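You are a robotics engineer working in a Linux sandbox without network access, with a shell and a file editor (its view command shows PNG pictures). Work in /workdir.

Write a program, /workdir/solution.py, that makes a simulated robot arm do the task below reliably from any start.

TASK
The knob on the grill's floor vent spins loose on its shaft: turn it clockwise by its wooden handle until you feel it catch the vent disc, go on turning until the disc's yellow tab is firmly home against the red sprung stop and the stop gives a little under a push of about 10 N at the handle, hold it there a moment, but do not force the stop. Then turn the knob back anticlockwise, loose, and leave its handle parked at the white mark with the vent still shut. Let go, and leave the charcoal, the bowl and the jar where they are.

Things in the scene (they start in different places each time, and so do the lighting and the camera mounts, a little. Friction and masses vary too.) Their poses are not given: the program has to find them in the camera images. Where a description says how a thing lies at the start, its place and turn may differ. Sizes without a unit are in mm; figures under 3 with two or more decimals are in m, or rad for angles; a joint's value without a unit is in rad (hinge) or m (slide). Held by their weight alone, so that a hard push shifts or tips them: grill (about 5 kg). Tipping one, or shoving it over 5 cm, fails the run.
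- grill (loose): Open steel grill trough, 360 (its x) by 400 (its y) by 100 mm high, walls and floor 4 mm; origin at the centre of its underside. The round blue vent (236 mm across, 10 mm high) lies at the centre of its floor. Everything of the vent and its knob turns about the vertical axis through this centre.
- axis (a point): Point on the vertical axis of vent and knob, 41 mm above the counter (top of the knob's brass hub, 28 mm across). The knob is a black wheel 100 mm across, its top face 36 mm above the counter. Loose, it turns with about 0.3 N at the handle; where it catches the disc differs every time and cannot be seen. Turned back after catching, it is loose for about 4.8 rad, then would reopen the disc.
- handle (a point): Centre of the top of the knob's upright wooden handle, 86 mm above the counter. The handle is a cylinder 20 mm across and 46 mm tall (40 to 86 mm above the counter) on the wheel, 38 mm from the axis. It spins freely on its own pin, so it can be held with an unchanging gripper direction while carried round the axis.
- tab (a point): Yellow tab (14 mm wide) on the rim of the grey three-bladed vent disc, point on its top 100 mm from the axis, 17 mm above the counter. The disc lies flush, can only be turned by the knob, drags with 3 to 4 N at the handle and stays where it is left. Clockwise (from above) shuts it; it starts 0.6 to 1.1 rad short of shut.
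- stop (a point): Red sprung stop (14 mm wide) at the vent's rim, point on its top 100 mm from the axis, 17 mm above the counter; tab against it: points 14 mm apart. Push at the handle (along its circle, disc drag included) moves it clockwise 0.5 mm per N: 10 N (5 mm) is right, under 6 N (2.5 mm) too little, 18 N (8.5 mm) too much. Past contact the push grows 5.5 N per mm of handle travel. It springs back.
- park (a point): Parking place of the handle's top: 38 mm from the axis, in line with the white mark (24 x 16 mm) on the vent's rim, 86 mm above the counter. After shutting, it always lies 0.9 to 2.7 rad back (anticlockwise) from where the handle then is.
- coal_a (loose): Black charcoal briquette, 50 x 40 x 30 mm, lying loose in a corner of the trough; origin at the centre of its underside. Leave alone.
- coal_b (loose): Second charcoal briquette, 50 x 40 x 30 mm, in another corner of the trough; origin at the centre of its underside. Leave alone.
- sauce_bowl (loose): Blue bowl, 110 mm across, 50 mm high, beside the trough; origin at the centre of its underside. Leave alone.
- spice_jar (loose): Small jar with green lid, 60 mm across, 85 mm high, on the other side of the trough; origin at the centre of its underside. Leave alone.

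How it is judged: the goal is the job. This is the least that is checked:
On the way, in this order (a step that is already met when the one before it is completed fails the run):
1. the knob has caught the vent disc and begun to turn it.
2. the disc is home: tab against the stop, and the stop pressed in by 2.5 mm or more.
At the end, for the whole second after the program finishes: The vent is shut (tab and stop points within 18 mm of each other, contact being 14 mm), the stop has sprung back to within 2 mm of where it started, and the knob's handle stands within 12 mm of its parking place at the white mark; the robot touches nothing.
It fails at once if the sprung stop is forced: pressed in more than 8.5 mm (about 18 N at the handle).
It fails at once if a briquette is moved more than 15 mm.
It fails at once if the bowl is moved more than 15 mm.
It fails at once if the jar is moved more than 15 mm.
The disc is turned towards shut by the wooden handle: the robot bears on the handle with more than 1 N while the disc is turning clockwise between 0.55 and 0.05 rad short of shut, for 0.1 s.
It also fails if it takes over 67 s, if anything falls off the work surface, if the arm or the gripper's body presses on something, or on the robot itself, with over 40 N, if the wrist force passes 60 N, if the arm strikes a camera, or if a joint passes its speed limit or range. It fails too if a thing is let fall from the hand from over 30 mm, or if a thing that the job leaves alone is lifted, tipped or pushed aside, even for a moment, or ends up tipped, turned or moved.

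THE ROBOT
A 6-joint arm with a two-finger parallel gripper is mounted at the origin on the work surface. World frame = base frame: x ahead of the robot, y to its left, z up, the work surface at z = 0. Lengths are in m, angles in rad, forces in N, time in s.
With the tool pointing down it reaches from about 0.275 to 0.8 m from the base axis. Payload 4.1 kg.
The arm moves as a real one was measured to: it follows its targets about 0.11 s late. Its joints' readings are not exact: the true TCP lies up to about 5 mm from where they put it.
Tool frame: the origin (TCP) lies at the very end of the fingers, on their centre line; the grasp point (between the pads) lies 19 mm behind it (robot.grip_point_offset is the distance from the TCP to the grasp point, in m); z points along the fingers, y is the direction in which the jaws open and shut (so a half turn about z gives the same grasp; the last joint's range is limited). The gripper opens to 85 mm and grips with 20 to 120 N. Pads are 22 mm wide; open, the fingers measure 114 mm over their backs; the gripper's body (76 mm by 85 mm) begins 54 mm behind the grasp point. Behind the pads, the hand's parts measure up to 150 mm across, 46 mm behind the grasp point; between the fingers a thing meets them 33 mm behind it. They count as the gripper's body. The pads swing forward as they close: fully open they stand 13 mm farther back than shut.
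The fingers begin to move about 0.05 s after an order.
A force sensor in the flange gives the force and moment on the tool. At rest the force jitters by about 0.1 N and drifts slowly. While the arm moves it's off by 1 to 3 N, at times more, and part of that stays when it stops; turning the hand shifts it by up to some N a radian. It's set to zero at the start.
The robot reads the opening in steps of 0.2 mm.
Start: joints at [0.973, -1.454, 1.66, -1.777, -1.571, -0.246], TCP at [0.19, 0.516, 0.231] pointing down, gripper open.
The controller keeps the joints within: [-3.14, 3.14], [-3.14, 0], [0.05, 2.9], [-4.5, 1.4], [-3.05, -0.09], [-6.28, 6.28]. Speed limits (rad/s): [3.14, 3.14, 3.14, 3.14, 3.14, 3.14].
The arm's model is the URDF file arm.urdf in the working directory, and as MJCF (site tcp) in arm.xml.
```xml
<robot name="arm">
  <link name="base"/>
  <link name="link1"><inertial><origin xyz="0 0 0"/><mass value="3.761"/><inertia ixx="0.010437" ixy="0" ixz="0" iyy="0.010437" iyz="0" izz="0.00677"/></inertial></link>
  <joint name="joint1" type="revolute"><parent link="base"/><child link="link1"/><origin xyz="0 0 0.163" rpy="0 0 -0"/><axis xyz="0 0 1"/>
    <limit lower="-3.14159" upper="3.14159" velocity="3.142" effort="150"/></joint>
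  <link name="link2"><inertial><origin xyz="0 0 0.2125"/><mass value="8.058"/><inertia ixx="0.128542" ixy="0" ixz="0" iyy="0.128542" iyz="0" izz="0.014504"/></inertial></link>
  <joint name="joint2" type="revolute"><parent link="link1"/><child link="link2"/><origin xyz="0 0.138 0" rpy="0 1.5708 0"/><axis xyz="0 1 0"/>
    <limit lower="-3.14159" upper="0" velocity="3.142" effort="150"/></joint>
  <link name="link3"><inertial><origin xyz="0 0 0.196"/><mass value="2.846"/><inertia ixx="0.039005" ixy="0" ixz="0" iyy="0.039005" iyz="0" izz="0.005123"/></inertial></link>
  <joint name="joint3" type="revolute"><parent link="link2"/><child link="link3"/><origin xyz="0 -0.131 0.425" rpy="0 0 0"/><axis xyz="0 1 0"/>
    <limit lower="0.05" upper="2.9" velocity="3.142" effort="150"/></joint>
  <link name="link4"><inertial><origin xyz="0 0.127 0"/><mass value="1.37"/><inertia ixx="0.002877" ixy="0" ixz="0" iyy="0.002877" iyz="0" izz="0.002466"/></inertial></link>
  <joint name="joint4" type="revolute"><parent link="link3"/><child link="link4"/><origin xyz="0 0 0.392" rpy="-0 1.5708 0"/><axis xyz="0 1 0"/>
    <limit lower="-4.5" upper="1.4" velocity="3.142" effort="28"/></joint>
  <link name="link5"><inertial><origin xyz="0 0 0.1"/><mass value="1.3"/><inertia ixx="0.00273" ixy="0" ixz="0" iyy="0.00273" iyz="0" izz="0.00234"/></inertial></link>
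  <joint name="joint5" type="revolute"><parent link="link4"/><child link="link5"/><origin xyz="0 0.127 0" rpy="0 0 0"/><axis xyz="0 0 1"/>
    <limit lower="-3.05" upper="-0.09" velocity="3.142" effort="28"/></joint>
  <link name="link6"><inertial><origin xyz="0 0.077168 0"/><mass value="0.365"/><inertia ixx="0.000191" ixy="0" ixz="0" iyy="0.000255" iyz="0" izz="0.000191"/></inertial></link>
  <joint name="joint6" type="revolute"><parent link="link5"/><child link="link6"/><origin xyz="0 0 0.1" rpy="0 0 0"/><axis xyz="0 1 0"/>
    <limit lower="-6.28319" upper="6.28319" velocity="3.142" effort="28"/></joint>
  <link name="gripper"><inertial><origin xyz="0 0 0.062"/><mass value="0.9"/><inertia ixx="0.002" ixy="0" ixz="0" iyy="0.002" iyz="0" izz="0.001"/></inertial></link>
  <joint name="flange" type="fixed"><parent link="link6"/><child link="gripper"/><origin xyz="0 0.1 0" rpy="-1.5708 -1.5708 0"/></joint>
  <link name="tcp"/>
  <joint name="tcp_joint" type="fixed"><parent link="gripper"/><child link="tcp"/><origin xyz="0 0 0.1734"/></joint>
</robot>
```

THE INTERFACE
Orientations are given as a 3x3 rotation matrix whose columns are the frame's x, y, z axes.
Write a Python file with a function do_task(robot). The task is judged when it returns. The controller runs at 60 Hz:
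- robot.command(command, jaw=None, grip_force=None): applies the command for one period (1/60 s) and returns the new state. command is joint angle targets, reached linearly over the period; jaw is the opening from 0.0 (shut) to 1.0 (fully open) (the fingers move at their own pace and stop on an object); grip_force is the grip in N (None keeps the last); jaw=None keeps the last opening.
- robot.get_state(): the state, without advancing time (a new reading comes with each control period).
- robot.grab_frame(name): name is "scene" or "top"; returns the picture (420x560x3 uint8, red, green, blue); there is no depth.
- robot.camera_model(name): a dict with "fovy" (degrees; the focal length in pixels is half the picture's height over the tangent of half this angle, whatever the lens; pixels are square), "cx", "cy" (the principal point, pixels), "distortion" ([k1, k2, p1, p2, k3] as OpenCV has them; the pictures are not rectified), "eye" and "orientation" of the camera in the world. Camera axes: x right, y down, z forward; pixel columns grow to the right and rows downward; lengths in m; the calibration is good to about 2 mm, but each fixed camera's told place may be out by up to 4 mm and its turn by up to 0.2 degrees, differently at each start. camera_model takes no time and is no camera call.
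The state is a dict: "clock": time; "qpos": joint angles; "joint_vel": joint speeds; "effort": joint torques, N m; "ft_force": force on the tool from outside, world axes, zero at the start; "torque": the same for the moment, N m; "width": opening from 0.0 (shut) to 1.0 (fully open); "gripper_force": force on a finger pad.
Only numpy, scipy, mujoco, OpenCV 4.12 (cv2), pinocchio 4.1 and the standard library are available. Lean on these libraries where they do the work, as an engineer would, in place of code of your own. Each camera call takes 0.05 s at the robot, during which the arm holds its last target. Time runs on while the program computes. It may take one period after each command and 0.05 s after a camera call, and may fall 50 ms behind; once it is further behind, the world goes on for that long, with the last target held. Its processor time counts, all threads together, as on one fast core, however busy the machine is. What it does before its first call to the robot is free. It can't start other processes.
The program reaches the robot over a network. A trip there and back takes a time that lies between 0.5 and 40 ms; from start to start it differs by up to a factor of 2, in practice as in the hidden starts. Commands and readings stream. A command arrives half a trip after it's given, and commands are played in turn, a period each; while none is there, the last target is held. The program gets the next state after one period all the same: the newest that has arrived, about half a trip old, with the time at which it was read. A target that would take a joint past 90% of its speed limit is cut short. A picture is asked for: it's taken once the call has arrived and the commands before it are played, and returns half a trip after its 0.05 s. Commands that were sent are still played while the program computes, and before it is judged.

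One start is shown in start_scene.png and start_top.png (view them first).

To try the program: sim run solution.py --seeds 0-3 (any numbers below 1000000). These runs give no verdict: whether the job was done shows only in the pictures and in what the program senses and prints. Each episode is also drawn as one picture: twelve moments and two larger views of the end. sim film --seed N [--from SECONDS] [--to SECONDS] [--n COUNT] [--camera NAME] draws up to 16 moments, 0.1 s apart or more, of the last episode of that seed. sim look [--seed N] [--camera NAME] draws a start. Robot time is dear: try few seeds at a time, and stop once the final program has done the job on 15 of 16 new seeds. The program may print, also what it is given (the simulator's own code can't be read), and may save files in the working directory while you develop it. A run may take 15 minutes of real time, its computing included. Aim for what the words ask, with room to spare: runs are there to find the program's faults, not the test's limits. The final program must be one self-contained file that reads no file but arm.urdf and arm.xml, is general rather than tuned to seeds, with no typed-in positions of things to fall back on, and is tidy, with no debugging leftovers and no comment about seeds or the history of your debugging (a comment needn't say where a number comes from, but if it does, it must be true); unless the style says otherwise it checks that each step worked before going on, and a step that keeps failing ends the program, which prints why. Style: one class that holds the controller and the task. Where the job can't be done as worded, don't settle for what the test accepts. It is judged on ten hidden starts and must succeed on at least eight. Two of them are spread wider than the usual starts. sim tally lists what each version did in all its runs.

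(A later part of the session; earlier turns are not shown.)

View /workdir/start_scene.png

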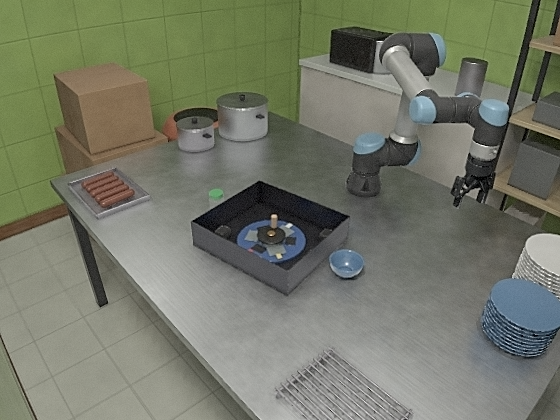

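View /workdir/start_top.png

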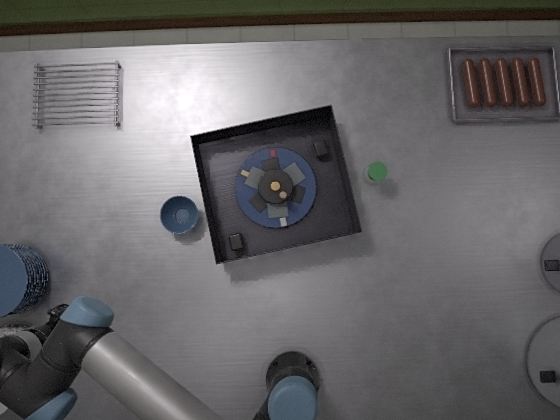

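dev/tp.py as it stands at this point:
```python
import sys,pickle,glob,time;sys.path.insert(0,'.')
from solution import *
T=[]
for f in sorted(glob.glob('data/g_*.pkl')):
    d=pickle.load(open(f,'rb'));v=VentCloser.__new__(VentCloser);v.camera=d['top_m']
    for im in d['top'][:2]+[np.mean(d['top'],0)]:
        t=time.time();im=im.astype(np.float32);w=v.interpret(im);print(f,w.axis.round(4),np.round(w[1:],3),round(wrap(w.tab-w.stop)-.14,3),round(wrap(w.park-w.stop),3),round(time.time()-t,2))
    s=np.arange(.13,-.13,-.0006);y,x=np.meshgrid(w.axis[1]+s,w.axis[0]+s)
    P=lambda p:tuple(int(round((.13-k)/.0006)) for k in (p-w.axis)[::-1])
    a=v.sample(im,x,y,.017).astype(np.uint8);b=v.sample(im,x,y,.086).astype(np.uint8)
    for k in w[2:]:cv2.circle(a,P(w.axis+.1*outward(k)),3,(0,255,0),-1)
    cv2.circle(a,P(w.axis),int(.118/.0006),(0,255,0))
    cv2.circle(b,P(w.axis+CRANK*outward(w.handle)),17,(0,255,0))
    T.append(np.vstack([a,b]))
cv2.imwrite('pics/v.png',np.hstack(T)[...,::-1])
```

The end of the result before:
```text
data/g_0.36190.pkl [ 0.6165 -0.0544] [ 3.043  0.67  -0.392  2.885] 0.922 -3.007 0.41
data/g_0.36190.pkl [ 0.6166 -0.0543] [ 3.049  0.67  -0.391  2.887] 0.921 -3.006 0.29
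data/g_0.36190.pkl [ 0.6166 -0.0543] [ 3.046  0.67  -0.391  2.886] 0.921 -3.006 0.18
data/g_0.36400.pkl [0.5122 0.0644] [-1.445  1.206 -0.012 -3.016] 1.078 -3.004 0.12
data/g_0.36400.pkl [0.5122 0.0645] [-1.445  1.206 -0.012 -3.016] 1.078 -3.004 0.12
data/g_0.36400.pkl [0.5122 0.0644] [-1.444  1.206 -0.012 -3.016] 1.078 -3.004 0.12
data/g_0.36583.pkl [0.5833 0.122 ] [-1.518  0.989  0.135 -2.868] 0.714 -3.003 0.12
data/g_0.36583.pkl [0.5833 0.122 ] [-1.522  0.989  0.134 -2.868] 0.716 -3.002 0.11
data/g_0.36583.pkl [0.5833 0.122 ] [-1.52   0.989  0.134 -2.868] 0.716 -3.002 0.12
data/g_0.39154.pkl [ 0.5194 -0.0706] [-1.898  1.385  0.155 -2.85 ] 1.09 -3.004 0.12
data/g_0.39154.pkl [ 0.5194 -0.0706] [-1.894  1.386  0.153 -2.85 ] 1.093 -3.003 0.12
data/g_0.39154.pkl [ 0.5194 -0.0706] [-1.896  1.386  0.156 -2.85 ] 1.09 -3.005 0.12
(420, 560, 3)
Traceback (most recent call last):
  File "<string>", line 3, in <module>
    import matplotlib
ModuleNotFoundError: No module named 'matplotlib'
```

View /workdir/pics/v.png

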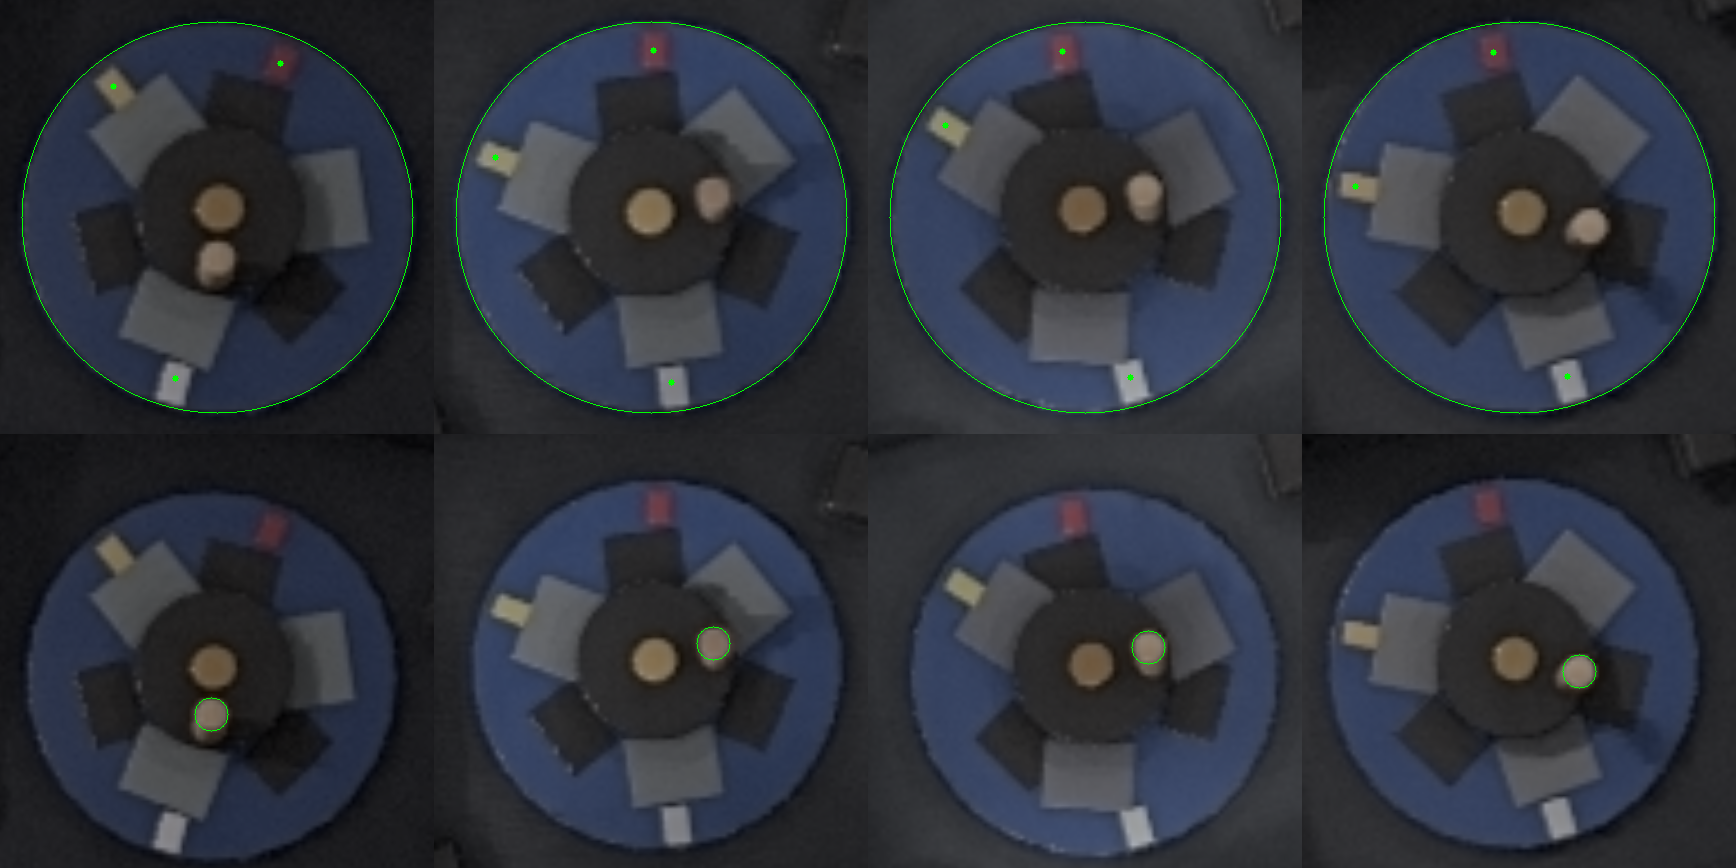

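```bash
cd /workdir; cp solution.py dev/base.py; cat > dev/exp_tail.py <<'E'

    def inverse(self, position, yaw):
        c,s=np.cos(yaw),np.sin(yaw)
        goal=np.array([[-s,c,0],[c,s,0],[0,0,-1]])
        q=self.joints.copy(); J=np.zeros((6,6))
        for _ in range(3):
            p,R=self.forward(q); mujoco.mj_comPos(self.model,self.data)
            mujoco.mj_jacSite(self.model,self.data,J[:3],J[3:],0)
            q+=np.linalg.solve(J,np.r_[position-p,Rotation.from_matrix(goal@R.T).as_rotvec()])
        return q
    def step(self,position=None,yaw=None):
        if position is not None:self.position=np.array(position)
        if yaw is not None:self.yaw=yaw
        self.joints=self.inverse(self.position,self.yaw)
        s=self.state=self.robot.command(self.joints,jaw=self.opening/JAW_SPAN,grip_force=self.grip)
        LOG.append(np.r_[s['clock'],self.ph,self.position,self.forward(s['qpos'])[0],s['ft_force'],s['torque'],s['width']*85,self.opening*1000,s['gripper_force'],self.yaw,self.ang,self.c,s['joint_vel'],s['effort']])
    def move(self,p,yaw,T):
        p0,y0=self.position.copy(),self.yaw
        for u in np.linspace(0,1,int(T*60)+1)[1:]:
            k=u**3*(10-15*u+6*u*u);self.step(p0+k*(np.array(p)-p0),y0+k*(yaw-y0))
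    def rest(self,T):
        F=[]
        for _ in range(int(T*60)):self.step();F.append(self.state['ft_force'])
        return np.mean(F[len(F)//2:],0)
    def run(self):
        self.opening=.055;self.grip=20;self.ph=0;self.ang=0;self.c=np.zeros(2)
        v=self.interpret(np.mean([self.robot.grab_frame('top') for _ in range(3)],0).astype(np.float32));print(v)
        h=v.axis+CRANK*outward(v.handle)
        yaw=self.yaw+wrap(2*(v.handle-self.yaw))/2
        self.move([*h,HOVER_Z],yaw,2.5);self.move([*h,GRIP_Z],yaw,1.3)
        self.ph=1;f0=self.rest(.6);y=outward(yaw)
        self.ph=2
        while self.opening>.015:
            self.opening-=.016*DT;self.step();f=(self.state['ft_force']-f0)[:2]@y
            if abs(f)>1.5:break
        w=self.state['width']*JAW_SPAN;d=np.sign(f)*(w/2-.01);print('radial',d,w,f)
        self.rest(.3);self.ph=3;self.opening=.055;self.rest(.4)
        h=h+d*y
        yaw=yaw+(np.pi/2 if yaw<-.35 else -np.pi/2)
        self.move([*h,GRIP_Z],yaw,1.5);self.ph=4;self.rest(.6);self.ph=5
        while self.opening>.012:
            self.opening-=.016*DT;self.step()
        self.ph=6;self.opening=0;self.grip=40;f0=self.rest(1)
        self.ph=7
        for k in(.0004,0,-.0004,0):
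            self.move([*(h+k*outward(v.handle)),GRIP_Z],yaw,.2);print(k,(self.rest(.5)-f0)[:2]@outward(v.handle))
        self.ph=8;self.ang=v.handle;self.c=h-CRANK*outward(v.handle);sp=0
        def turn(sp):
            self.ang-=sp*DT/CRANK
            f=(self.state['ft_force']-f0)[:2]
            self.c=self.c+outward(self.ang)*np.clip(f@outward(self.ang),-10,10)*.00025*DT
            self.step([*(self.c+CRANK*outward(self.ang)),GRIP_Z])
            return -f@clockwise(self.ang),f@outward(self.ang)
        F=[0]*10;caught=False
        while self.state['clock']<50:
            sp+=np.clip((.003 if caught else .012)-sp,-.001,.0001)
            ft,fr=turn(sp);F.append(ft)
            if np.mean(F[-10:])>2.8:caught=True
            if np.mean(F[-3:])>7.5 or abs(fr)>20:break
        self.ph=9
        for _ in range(150):turn(0)
        pics=[self.robot.grab_frame(n) for n in('top','scene')]
        self.ph=10;end=self.ang+(v.park-self.ang)%(2*np.pi);print('back',end-self.ang);sp=0
        while self.ang<end:
            sp=min(sp+.0001,.015);turn(-sp)
        self.ph=11;self.rest(.6);self.opening=.055;self.rest(1);self.ph=12
        self.move([*self.position[:2],HOVER_Z],yaw,1);self.move(self.home,yaw,2);self.rest(.3)
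        im=np.mean([self.robot.grab_frame('top') for _ in range(3)],0).astype(np.float32)
        pickle.dump((np.array(LOG),v,pics,im,self.camera),open('data/e_%.5f.pkl'%self.camera['eye'][0],'wb'))
        print(self.interpret(im))
import pickle
LOG=[]
def do_task(robot):VentCloser(robot).run()
E
cat dev/base.py dev/exp_tail.py > dev/exp.py; sim run dev/exp.py --seeds 0-1
cat > dev/plot.py <<'E'
import cv2,numpy as np
def plot(panels,fn,W=1800,H=230):
    out=[]
    for t,ys,name in panels:
        im=np.full((H,W,3),255,np.uint8);lo=min(y.min() for y in ys);hi=max(y.max() for y in ys)+1e-9
        X=lambda t_:60+(t_-t[0])/(t[-1]-t[0])*(W-70);Y=lambda y:H-20-(y-lo)/(hi-lo)*(H-35)
        def ticks(a,b,n):
            s=10**np.floor(np.log10((b-a)/n));s*=next(k for k in(1,2,5,10) if (b-a)/(s*k)<=n);return np.arange(np.ceil(a/s)*s,b,s)
        for g in ticks(lo,hi,10):cv2.line(im,(60,int(Y(g))),(W,int(Y(g))),(220,)*3);cv2.putText(im,'%.3g'%g,(2,int(Y(g))+4),0,.4,(0,0,0))
        for g in ticks(t[0],t[-1],30):cv2.line(im,(int(X(g)),0),(int(X(g)),H-20),(220,)*3);cv2.putText(im,'%.4g'%g,(int(X(g))-8,H-5),0,.4,(0,0,0))
        for y,c in zip(ys,[(0,0,220),(0,150,0),(220,0,0),(0,0,0)]):cv2.polylines(im,[np.c_[X(t),Y(y)].astype(np.int32)],False,c,1,cv2.LINE_AA)
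        cv2.putText(im,name,(70,14),0,.5,(0,0,0));out.append(im)
    cv2.imwrite(fn,np.vstack(out))
E
cat > dev/pe.py <<'E'
import sys,pickle,glob;sys.path[:0]=['.','dev']
from plot import *
from base import View
import builtins
class U(pickle.Unpickler):
    def find_class(s,m,n):return View if n=='View' else super().find_class(m,n)
for i,f in enumerate(sorted(glob.glob('data/e_*'))):
    L,v,pics,im,cam=U(open(f,'rb')).load()
    t=L[:,0];ph=L[:,1];F=L[:,8:11];M=L[:,11:14];a=L[:,18]
    m=(ph>=1)&(ph<=7);m2=ph>=8;m2&=ph<12
    F0=F[ph==6][-20:].mean(0);G=F-F0;M0=M-M[ph==6][-20:].mean(0)
    tg=lambda G:-(G[:,0]*np.sin(a)-G[:,1]*np.cos(a));rd=lambda G:G[:,0]*np.cos(a)+G[:,1]*np.sin(a)
    GM=np.c_[-M0[:,1],M0[:,0]]/.155;E=(L[:,5:8]-L[:,2:5])*1000
    plot([(t[m],list(F[m].T),'F'),(t[m],list(M[m].T),'M'),(t[m],list(L[m,14:17].T),'w cmd gf'),
     (t[m2],[tg(G)[m2],tg(GM)[m2]],'tang, from M'),(t[m2],[rd(G)[m2],rd(GM)[m2],G[m2,2]],'rad, from M, z'),(t[m2],list(((L[m2,19:21]-L[m2,19:21][0])*1000).T),'c'),(t[m2],[tg(E)[m2],rd(E)[m2],a[m2]],'err t r, ang')],'pics/p%d.png'%i)
E
python3 dev/pe.py; ls pics
```

```text
seed 0: ran (49.23 s, 0.09 s of it while the program computed)
  peaks (forces smoothed over 0.04 s; joint_speed as a share of its limit): {'wrist_N': 9.78, 'joint_speed': 0.61}
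  printed:
    View(axis=array([0.51217565, 0.06443967]), handle=np.float64(-1.4446427527716552), tab=np.float64(1.2063017159465579), stop=np.float64(-0.011854494855210618), park=np.float64(-3.0161773776768435))
    radial 0.0021229508196721324 0.024245901639344265 1.5285212258268859
    0.0004 -1.6266462590835458
    0 -0.3507307873594275
    -0.0004 1.2818061679293455
    0 -0.018012520225971412
    back 1.2205706382527008
    View(axis=array([0.51239962, 0.06429029]), handle=np.float64(-3.0077546910127944), tab=np.float64(0.12269599158202604), stop=np.float64(-0.006930775055881355), park=np.float64(-3.017166423825234))
seed 1: ran (46.77 s, 0.92 s of it while the program computed)
  peaks (forces smoothed over 0.04 s; joint_speed as a share of its limit): {'wrist_N': 9.2, 'joint_speed': 0.62}
  printed:
    View(axis=array([0.58329576, 0.12204477]), handle=np.float64(-1.5201158590335524), tab=np.float64(0.9891863326017933), stop=np.float64(0.1338258110063384), park=np.float64(-2.8679223192417975))
    radial 0.006279391100702575 0.03255878220140515 1.9006850075527886
    0.0004 -1.4604545117012142
    0 -0.25129014680227096
    -0.0004 1.2594238951593486
    0 0.24042424172378335
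    back 1.4640356450549348
    View(axis=array([0.58346016, 0.12162985]), handle=np.float64(-2.8858566109232875), tab=np.float64(0.2714270003345254), stop=np.float64(0.14048050777868326), park=np.float64(-2.8727542582412626))
seed 0 drawn, picture: /workdir/pics/film_6_0.png
seed 1 drawn, picture: /workdir/pics/film_6_1.png
2 run
film_6_0.png
film_6_1.png
look_1.png
look_2.png
p0.png
p1.png
v.png
```

View /workdir/pics/p0.png

View /workdir/pics/p1.png

View /workdir/pics/film_6_0.png

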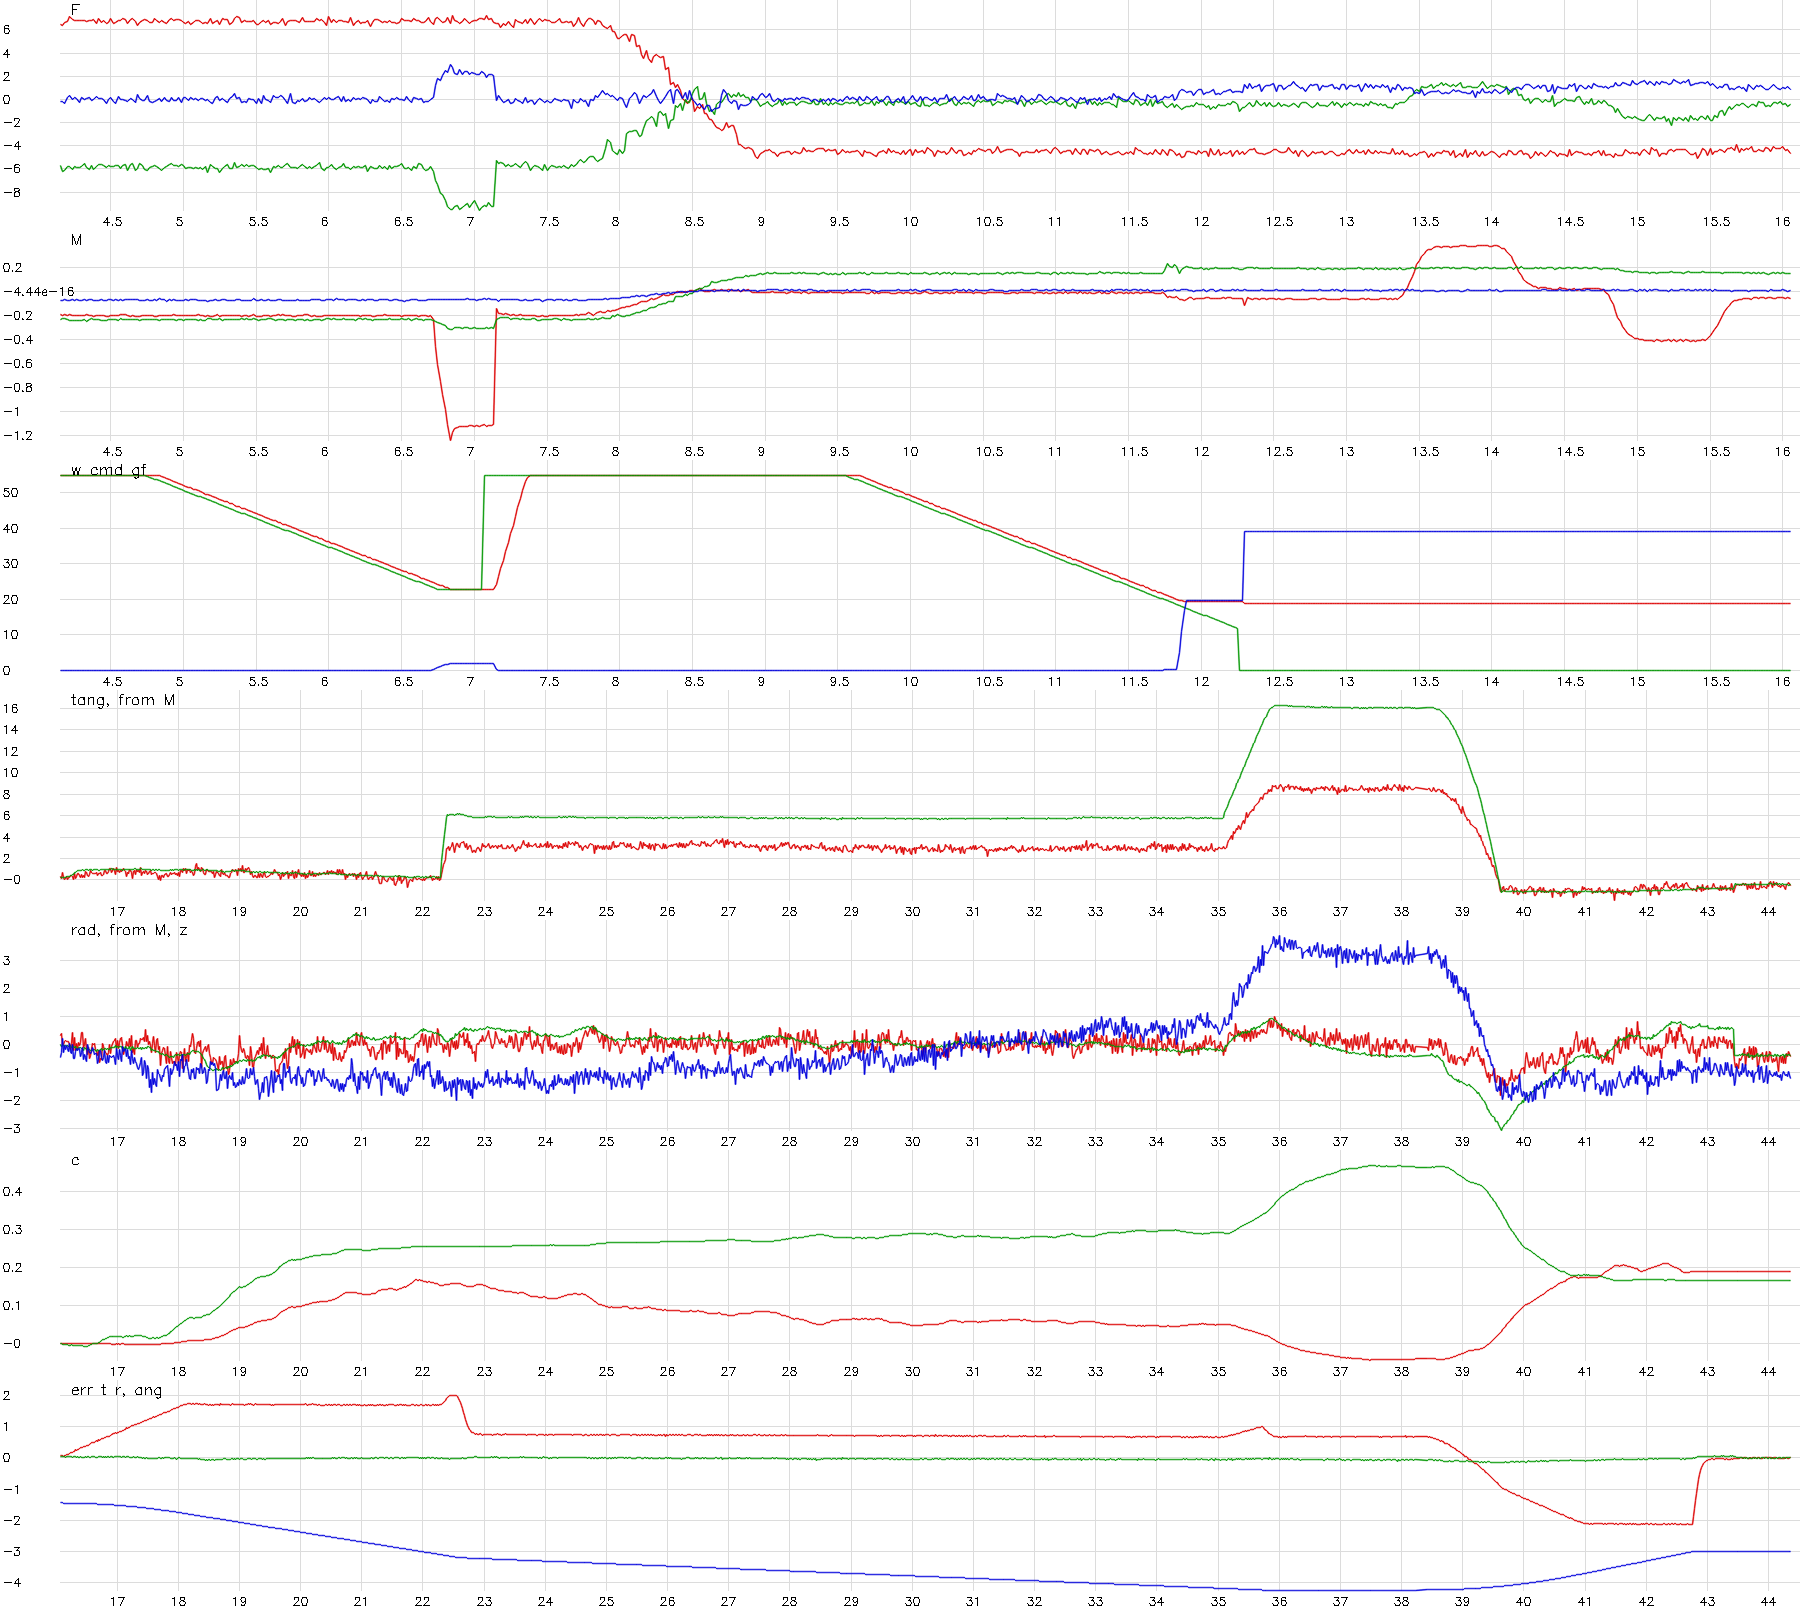

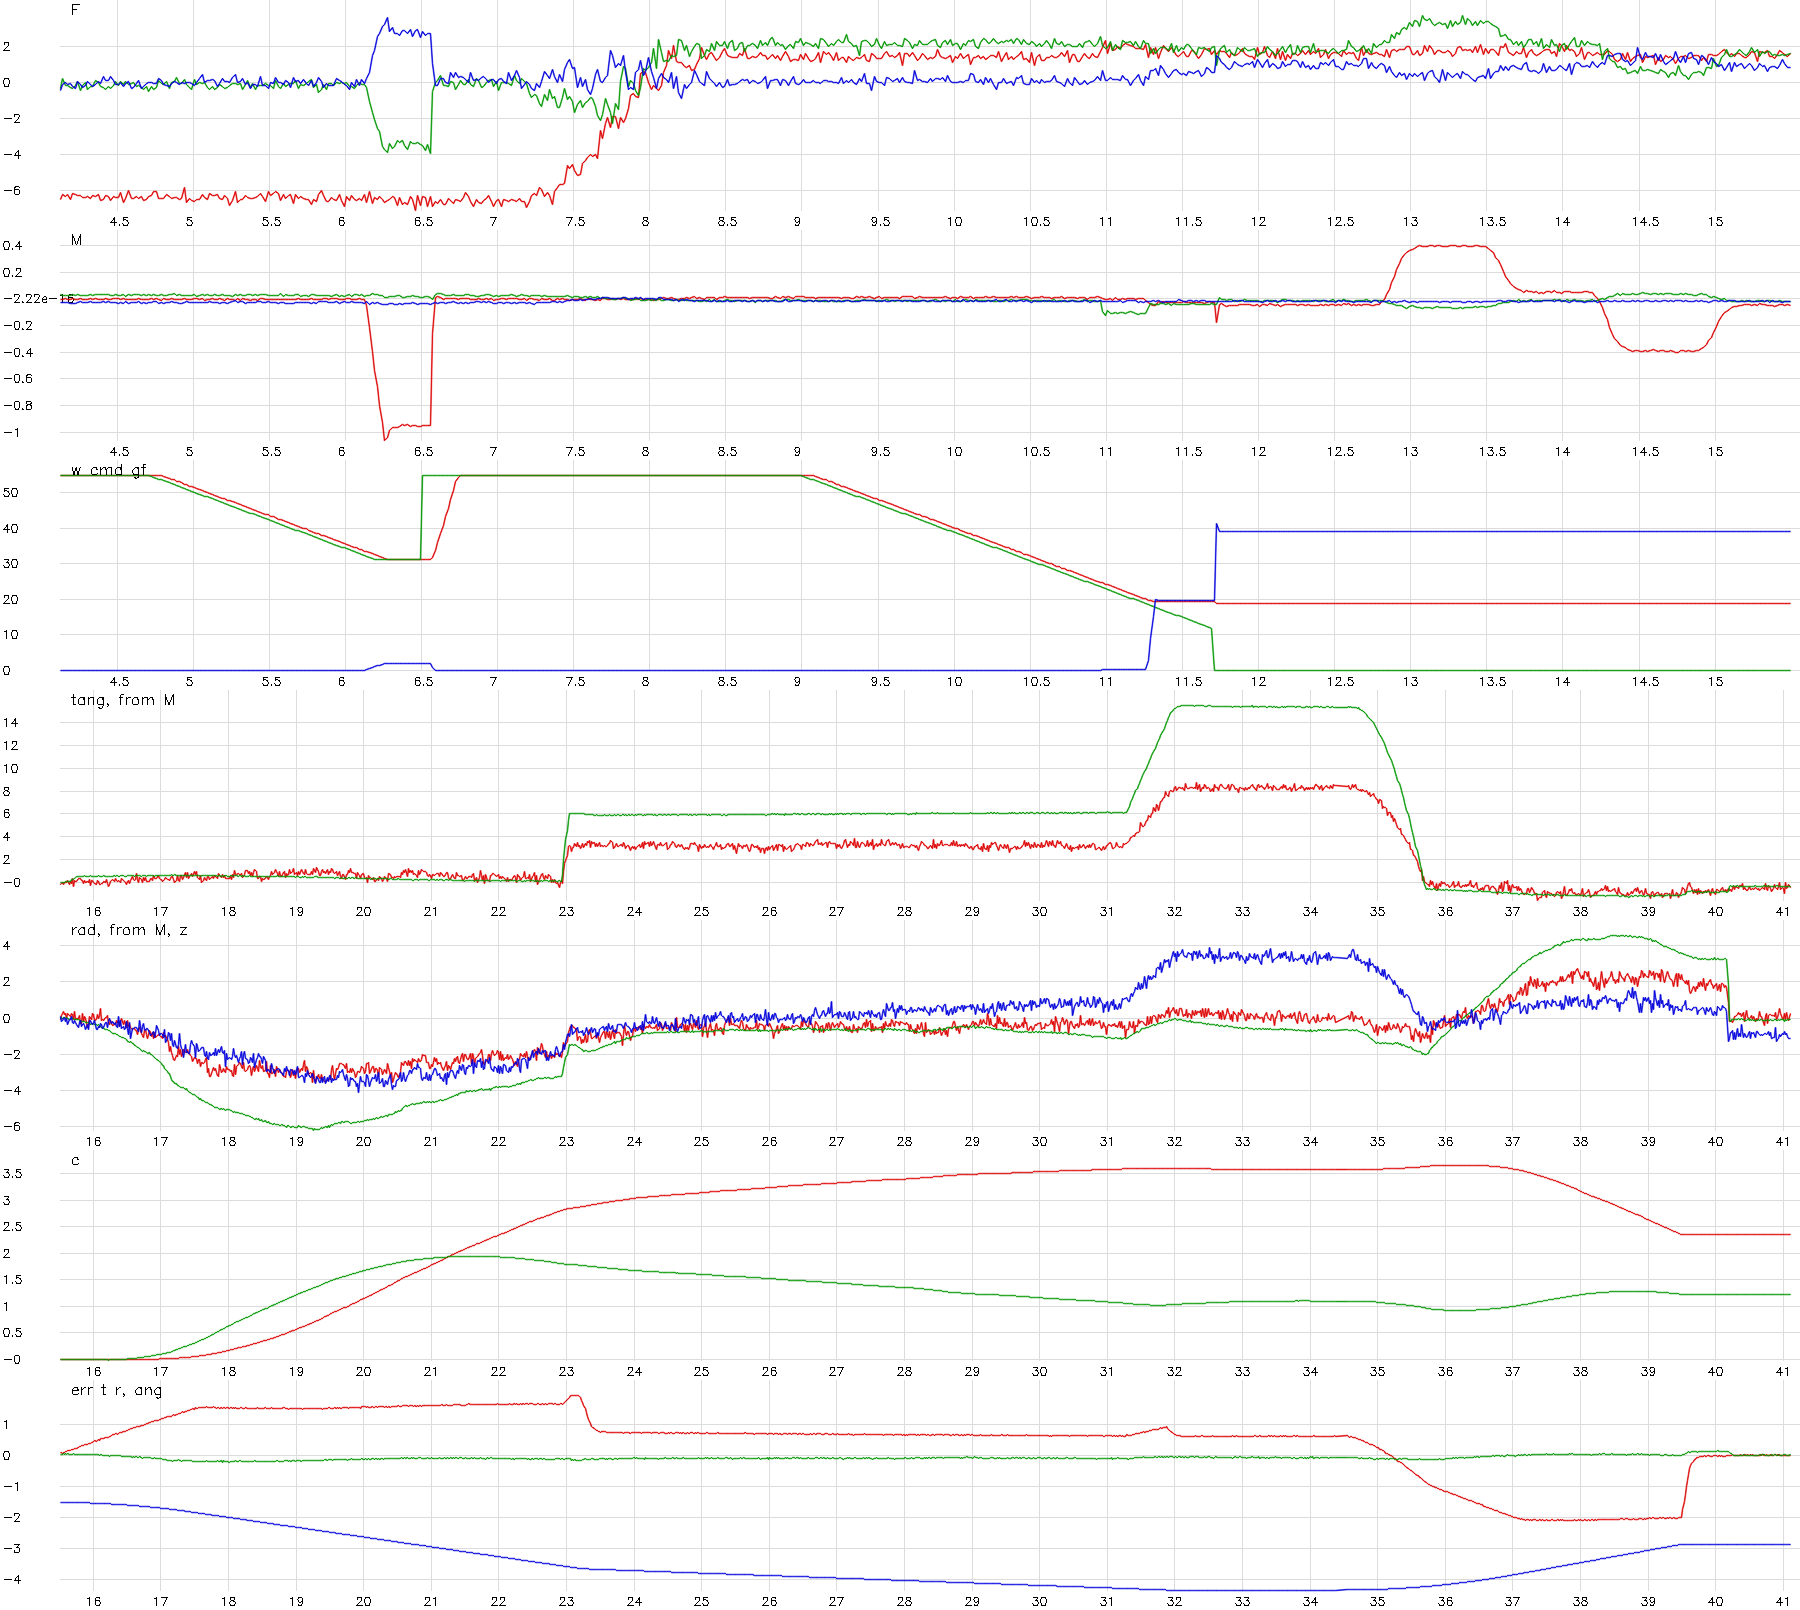

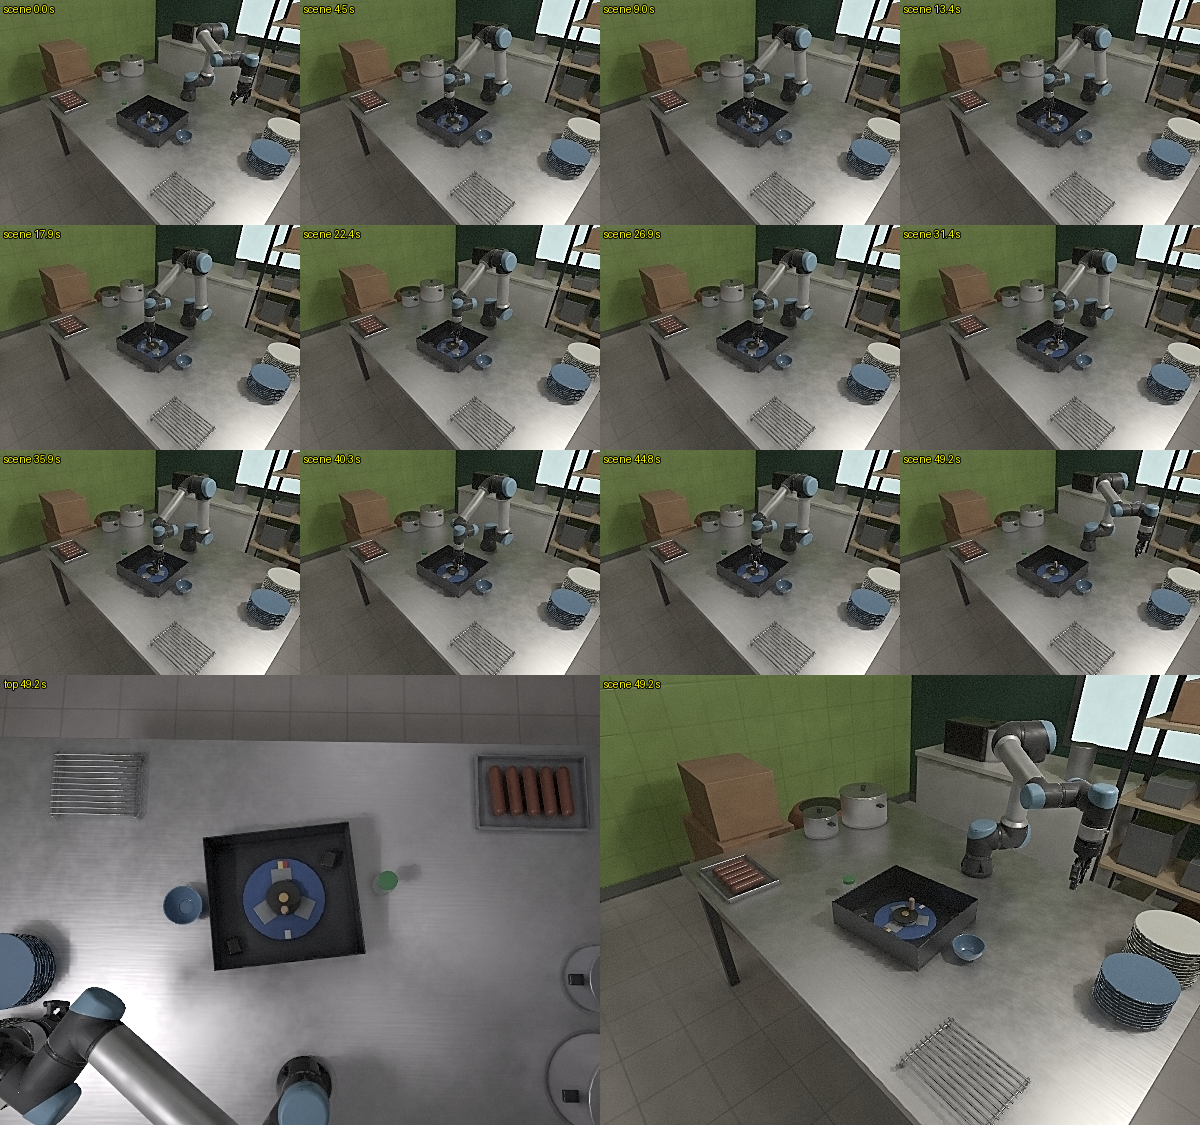

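```bash
cd /workdir; cat > dev/ph.py <<'E'
import sys,pickle,glob;sys.path[:0]=['.','dev']
from base import *
class U(pickle.Unpickler):
    def find_class(s,m,n):return View if n=='View' else super().find_class(m,n)
T=[]
for i,f in enumerate(sorted(glob.glob('data/e_*'))):
    L,v,pics,im,cam=U(open(f,'rb')).load()
    g=pickle.load(open(f.replace('e_','g_'),'rb'))
    r=[]
    for p,c in((g['top'][0],cam),(pics[0],cam),(im,cam),(g['scene'][0],g['scene_m']),(pics[1],g['scene_m'])):
        o=VentCloser.__new__(VentCloser);o.camera=c
        s=np.arange(.14,-.14,-.0007);y,x=np.meshgrid(v.axis[1]+s,v.axis[0]+s)
        r.append(o.sample(p.astype(np.float32),x,y,.017).astype(np.uint8))
    T.append(np.hstack(r))
    m=(L[:,1]==5)&(L[:,14]<26)&(L[:,15]>17)
    np.set_printoptions(suppress=True,linewidth=150);print(L[m][:,[0,11,12,14,16]].round(3))
cv2.imwrite('pics/v.png',np.vstack(T)[...,::-1])
E
python3 dev/ph.py
```

View /workdir/pics/v.png

```text
[[11.45  -0.011  0.151 25.978  0.   ]
 [11.467 -0.019  0.154 25.805  0.   ]
 [11.483 -0.011  0.152 25.458  0.   ]
 [11.5   -0.016  0.154 25.285  0.   ]
 [11.517 -0.008  0.146 24.939  0.   ]
 [11.533 -0.015  0.151 24.765  0.   ]
 [11.55  -0.009  0.152 24.419  0.   ]
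 [11.567 -0.013  0.147 24.246  0.   ]
 [11.583 -0.014  0.159 23.9    0.   ]
 [11.6   -0.011  0.145 23.726  0.   ]
 [11.617 -0.013  0.151 23.38   0.   ]
 [11.633 -0.009  0.152 23.207  0.   ]
 [11.65  -0.01   0.148 22.86   0.   ]
 [11.667 -0.011  0.153 22.514  0.   ]
 [11.683 -0.015  0.147 22.341  0.   ]
 [11.7   -0.017  0.147 21.994  0.   ]
 [11.717 -0.015  0.152 21.821  0.   ]
 [11.733 -0.009  0.152 21.475  0.   ]
 [11.75  -0.017  0.175 21.302  0.061]
 [11.767 -0.05   0.234 20.955  0.145]
 [11.783 -0.044  0.207 20.782  0.103]
 [11.8   -0.048  0.195 20.436  0.104]
 [11.817 -0.051  0.22  20.263  0.132]
 [11.833 -0.046  0.204 19.916  0.114]
 [11.85  -0.065  0.151 19.743  4.981]
 [11.867 -0.067  0.184 19.57  10.823]
 [11.883 -0.074  0.197 19.397 16.693]
 [11.9   -0.065  0.21  19.397 19.495]
 [11.917 -0.051  0.199 19.397 19.498]]
[[10.892  0.014 -0.013 25.805  0.   ]
 [10.908  0.011 -0.012 25.631  0.   ]
 [10.925  0.012 -0.02  25.285  0.   ]
 [10.942  0.015 -0.016 25.112  0.   ]
 [10.958  0.014 -0.01  24.765  0.   ]
 [10.975  0.    -0.093 24.592  0.114]
 [10.992 -0.003 -0.126 24.246  0.143]
 [11.008 -0.006 -0.089 24.073  0.073]
 [11.025  0.002 -0.113 23.726  0.136]
 [11.042 -0.011 -0.109 23.553  0.117]
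 [11.058  0.009 -0.098 23.207  0.085]
 [11.075 -0.003 -0.109 23.034  0.121]
 [11.092 -0.001 -0.103 22.687  0.107]
 [11.108  0.005 -0.103 22.341  0.096]
 [11.125 -0.007 -0.112 22.168  0.115]
 [11.142  0.002 -0.102 21.821  0.105]
 [11.158  0.001 -0.097 21.648  0.103]
 [11.175  0.005 -0.102 21.302  0.112]
 [11.192 -0.008 -0.106 21.129  0.106]
 [11.208  0.    -0.113 20.782  0.107]
 [11.225  0.    -0.11  20.609  0.112]
 [11.242 -0.    -0.106 20.263  0.108]
 [11.258 -0.009 -0.109 20.089  0.11 ]
 [11.275 -0.026 -0.065 19.743  2.74 ]
 [11.292 -0.045 -0.035 19.57   9.008]
 [11.308 -0.046 -0.04  19.397 15.048]
 [11.325 -0.051 -0.04  19.397 19.78 ]
 [11.342 -0.022 -0.042 19.397 19.498]
 [11.358 -0.029 -0.035 19.397 19.502]]
```

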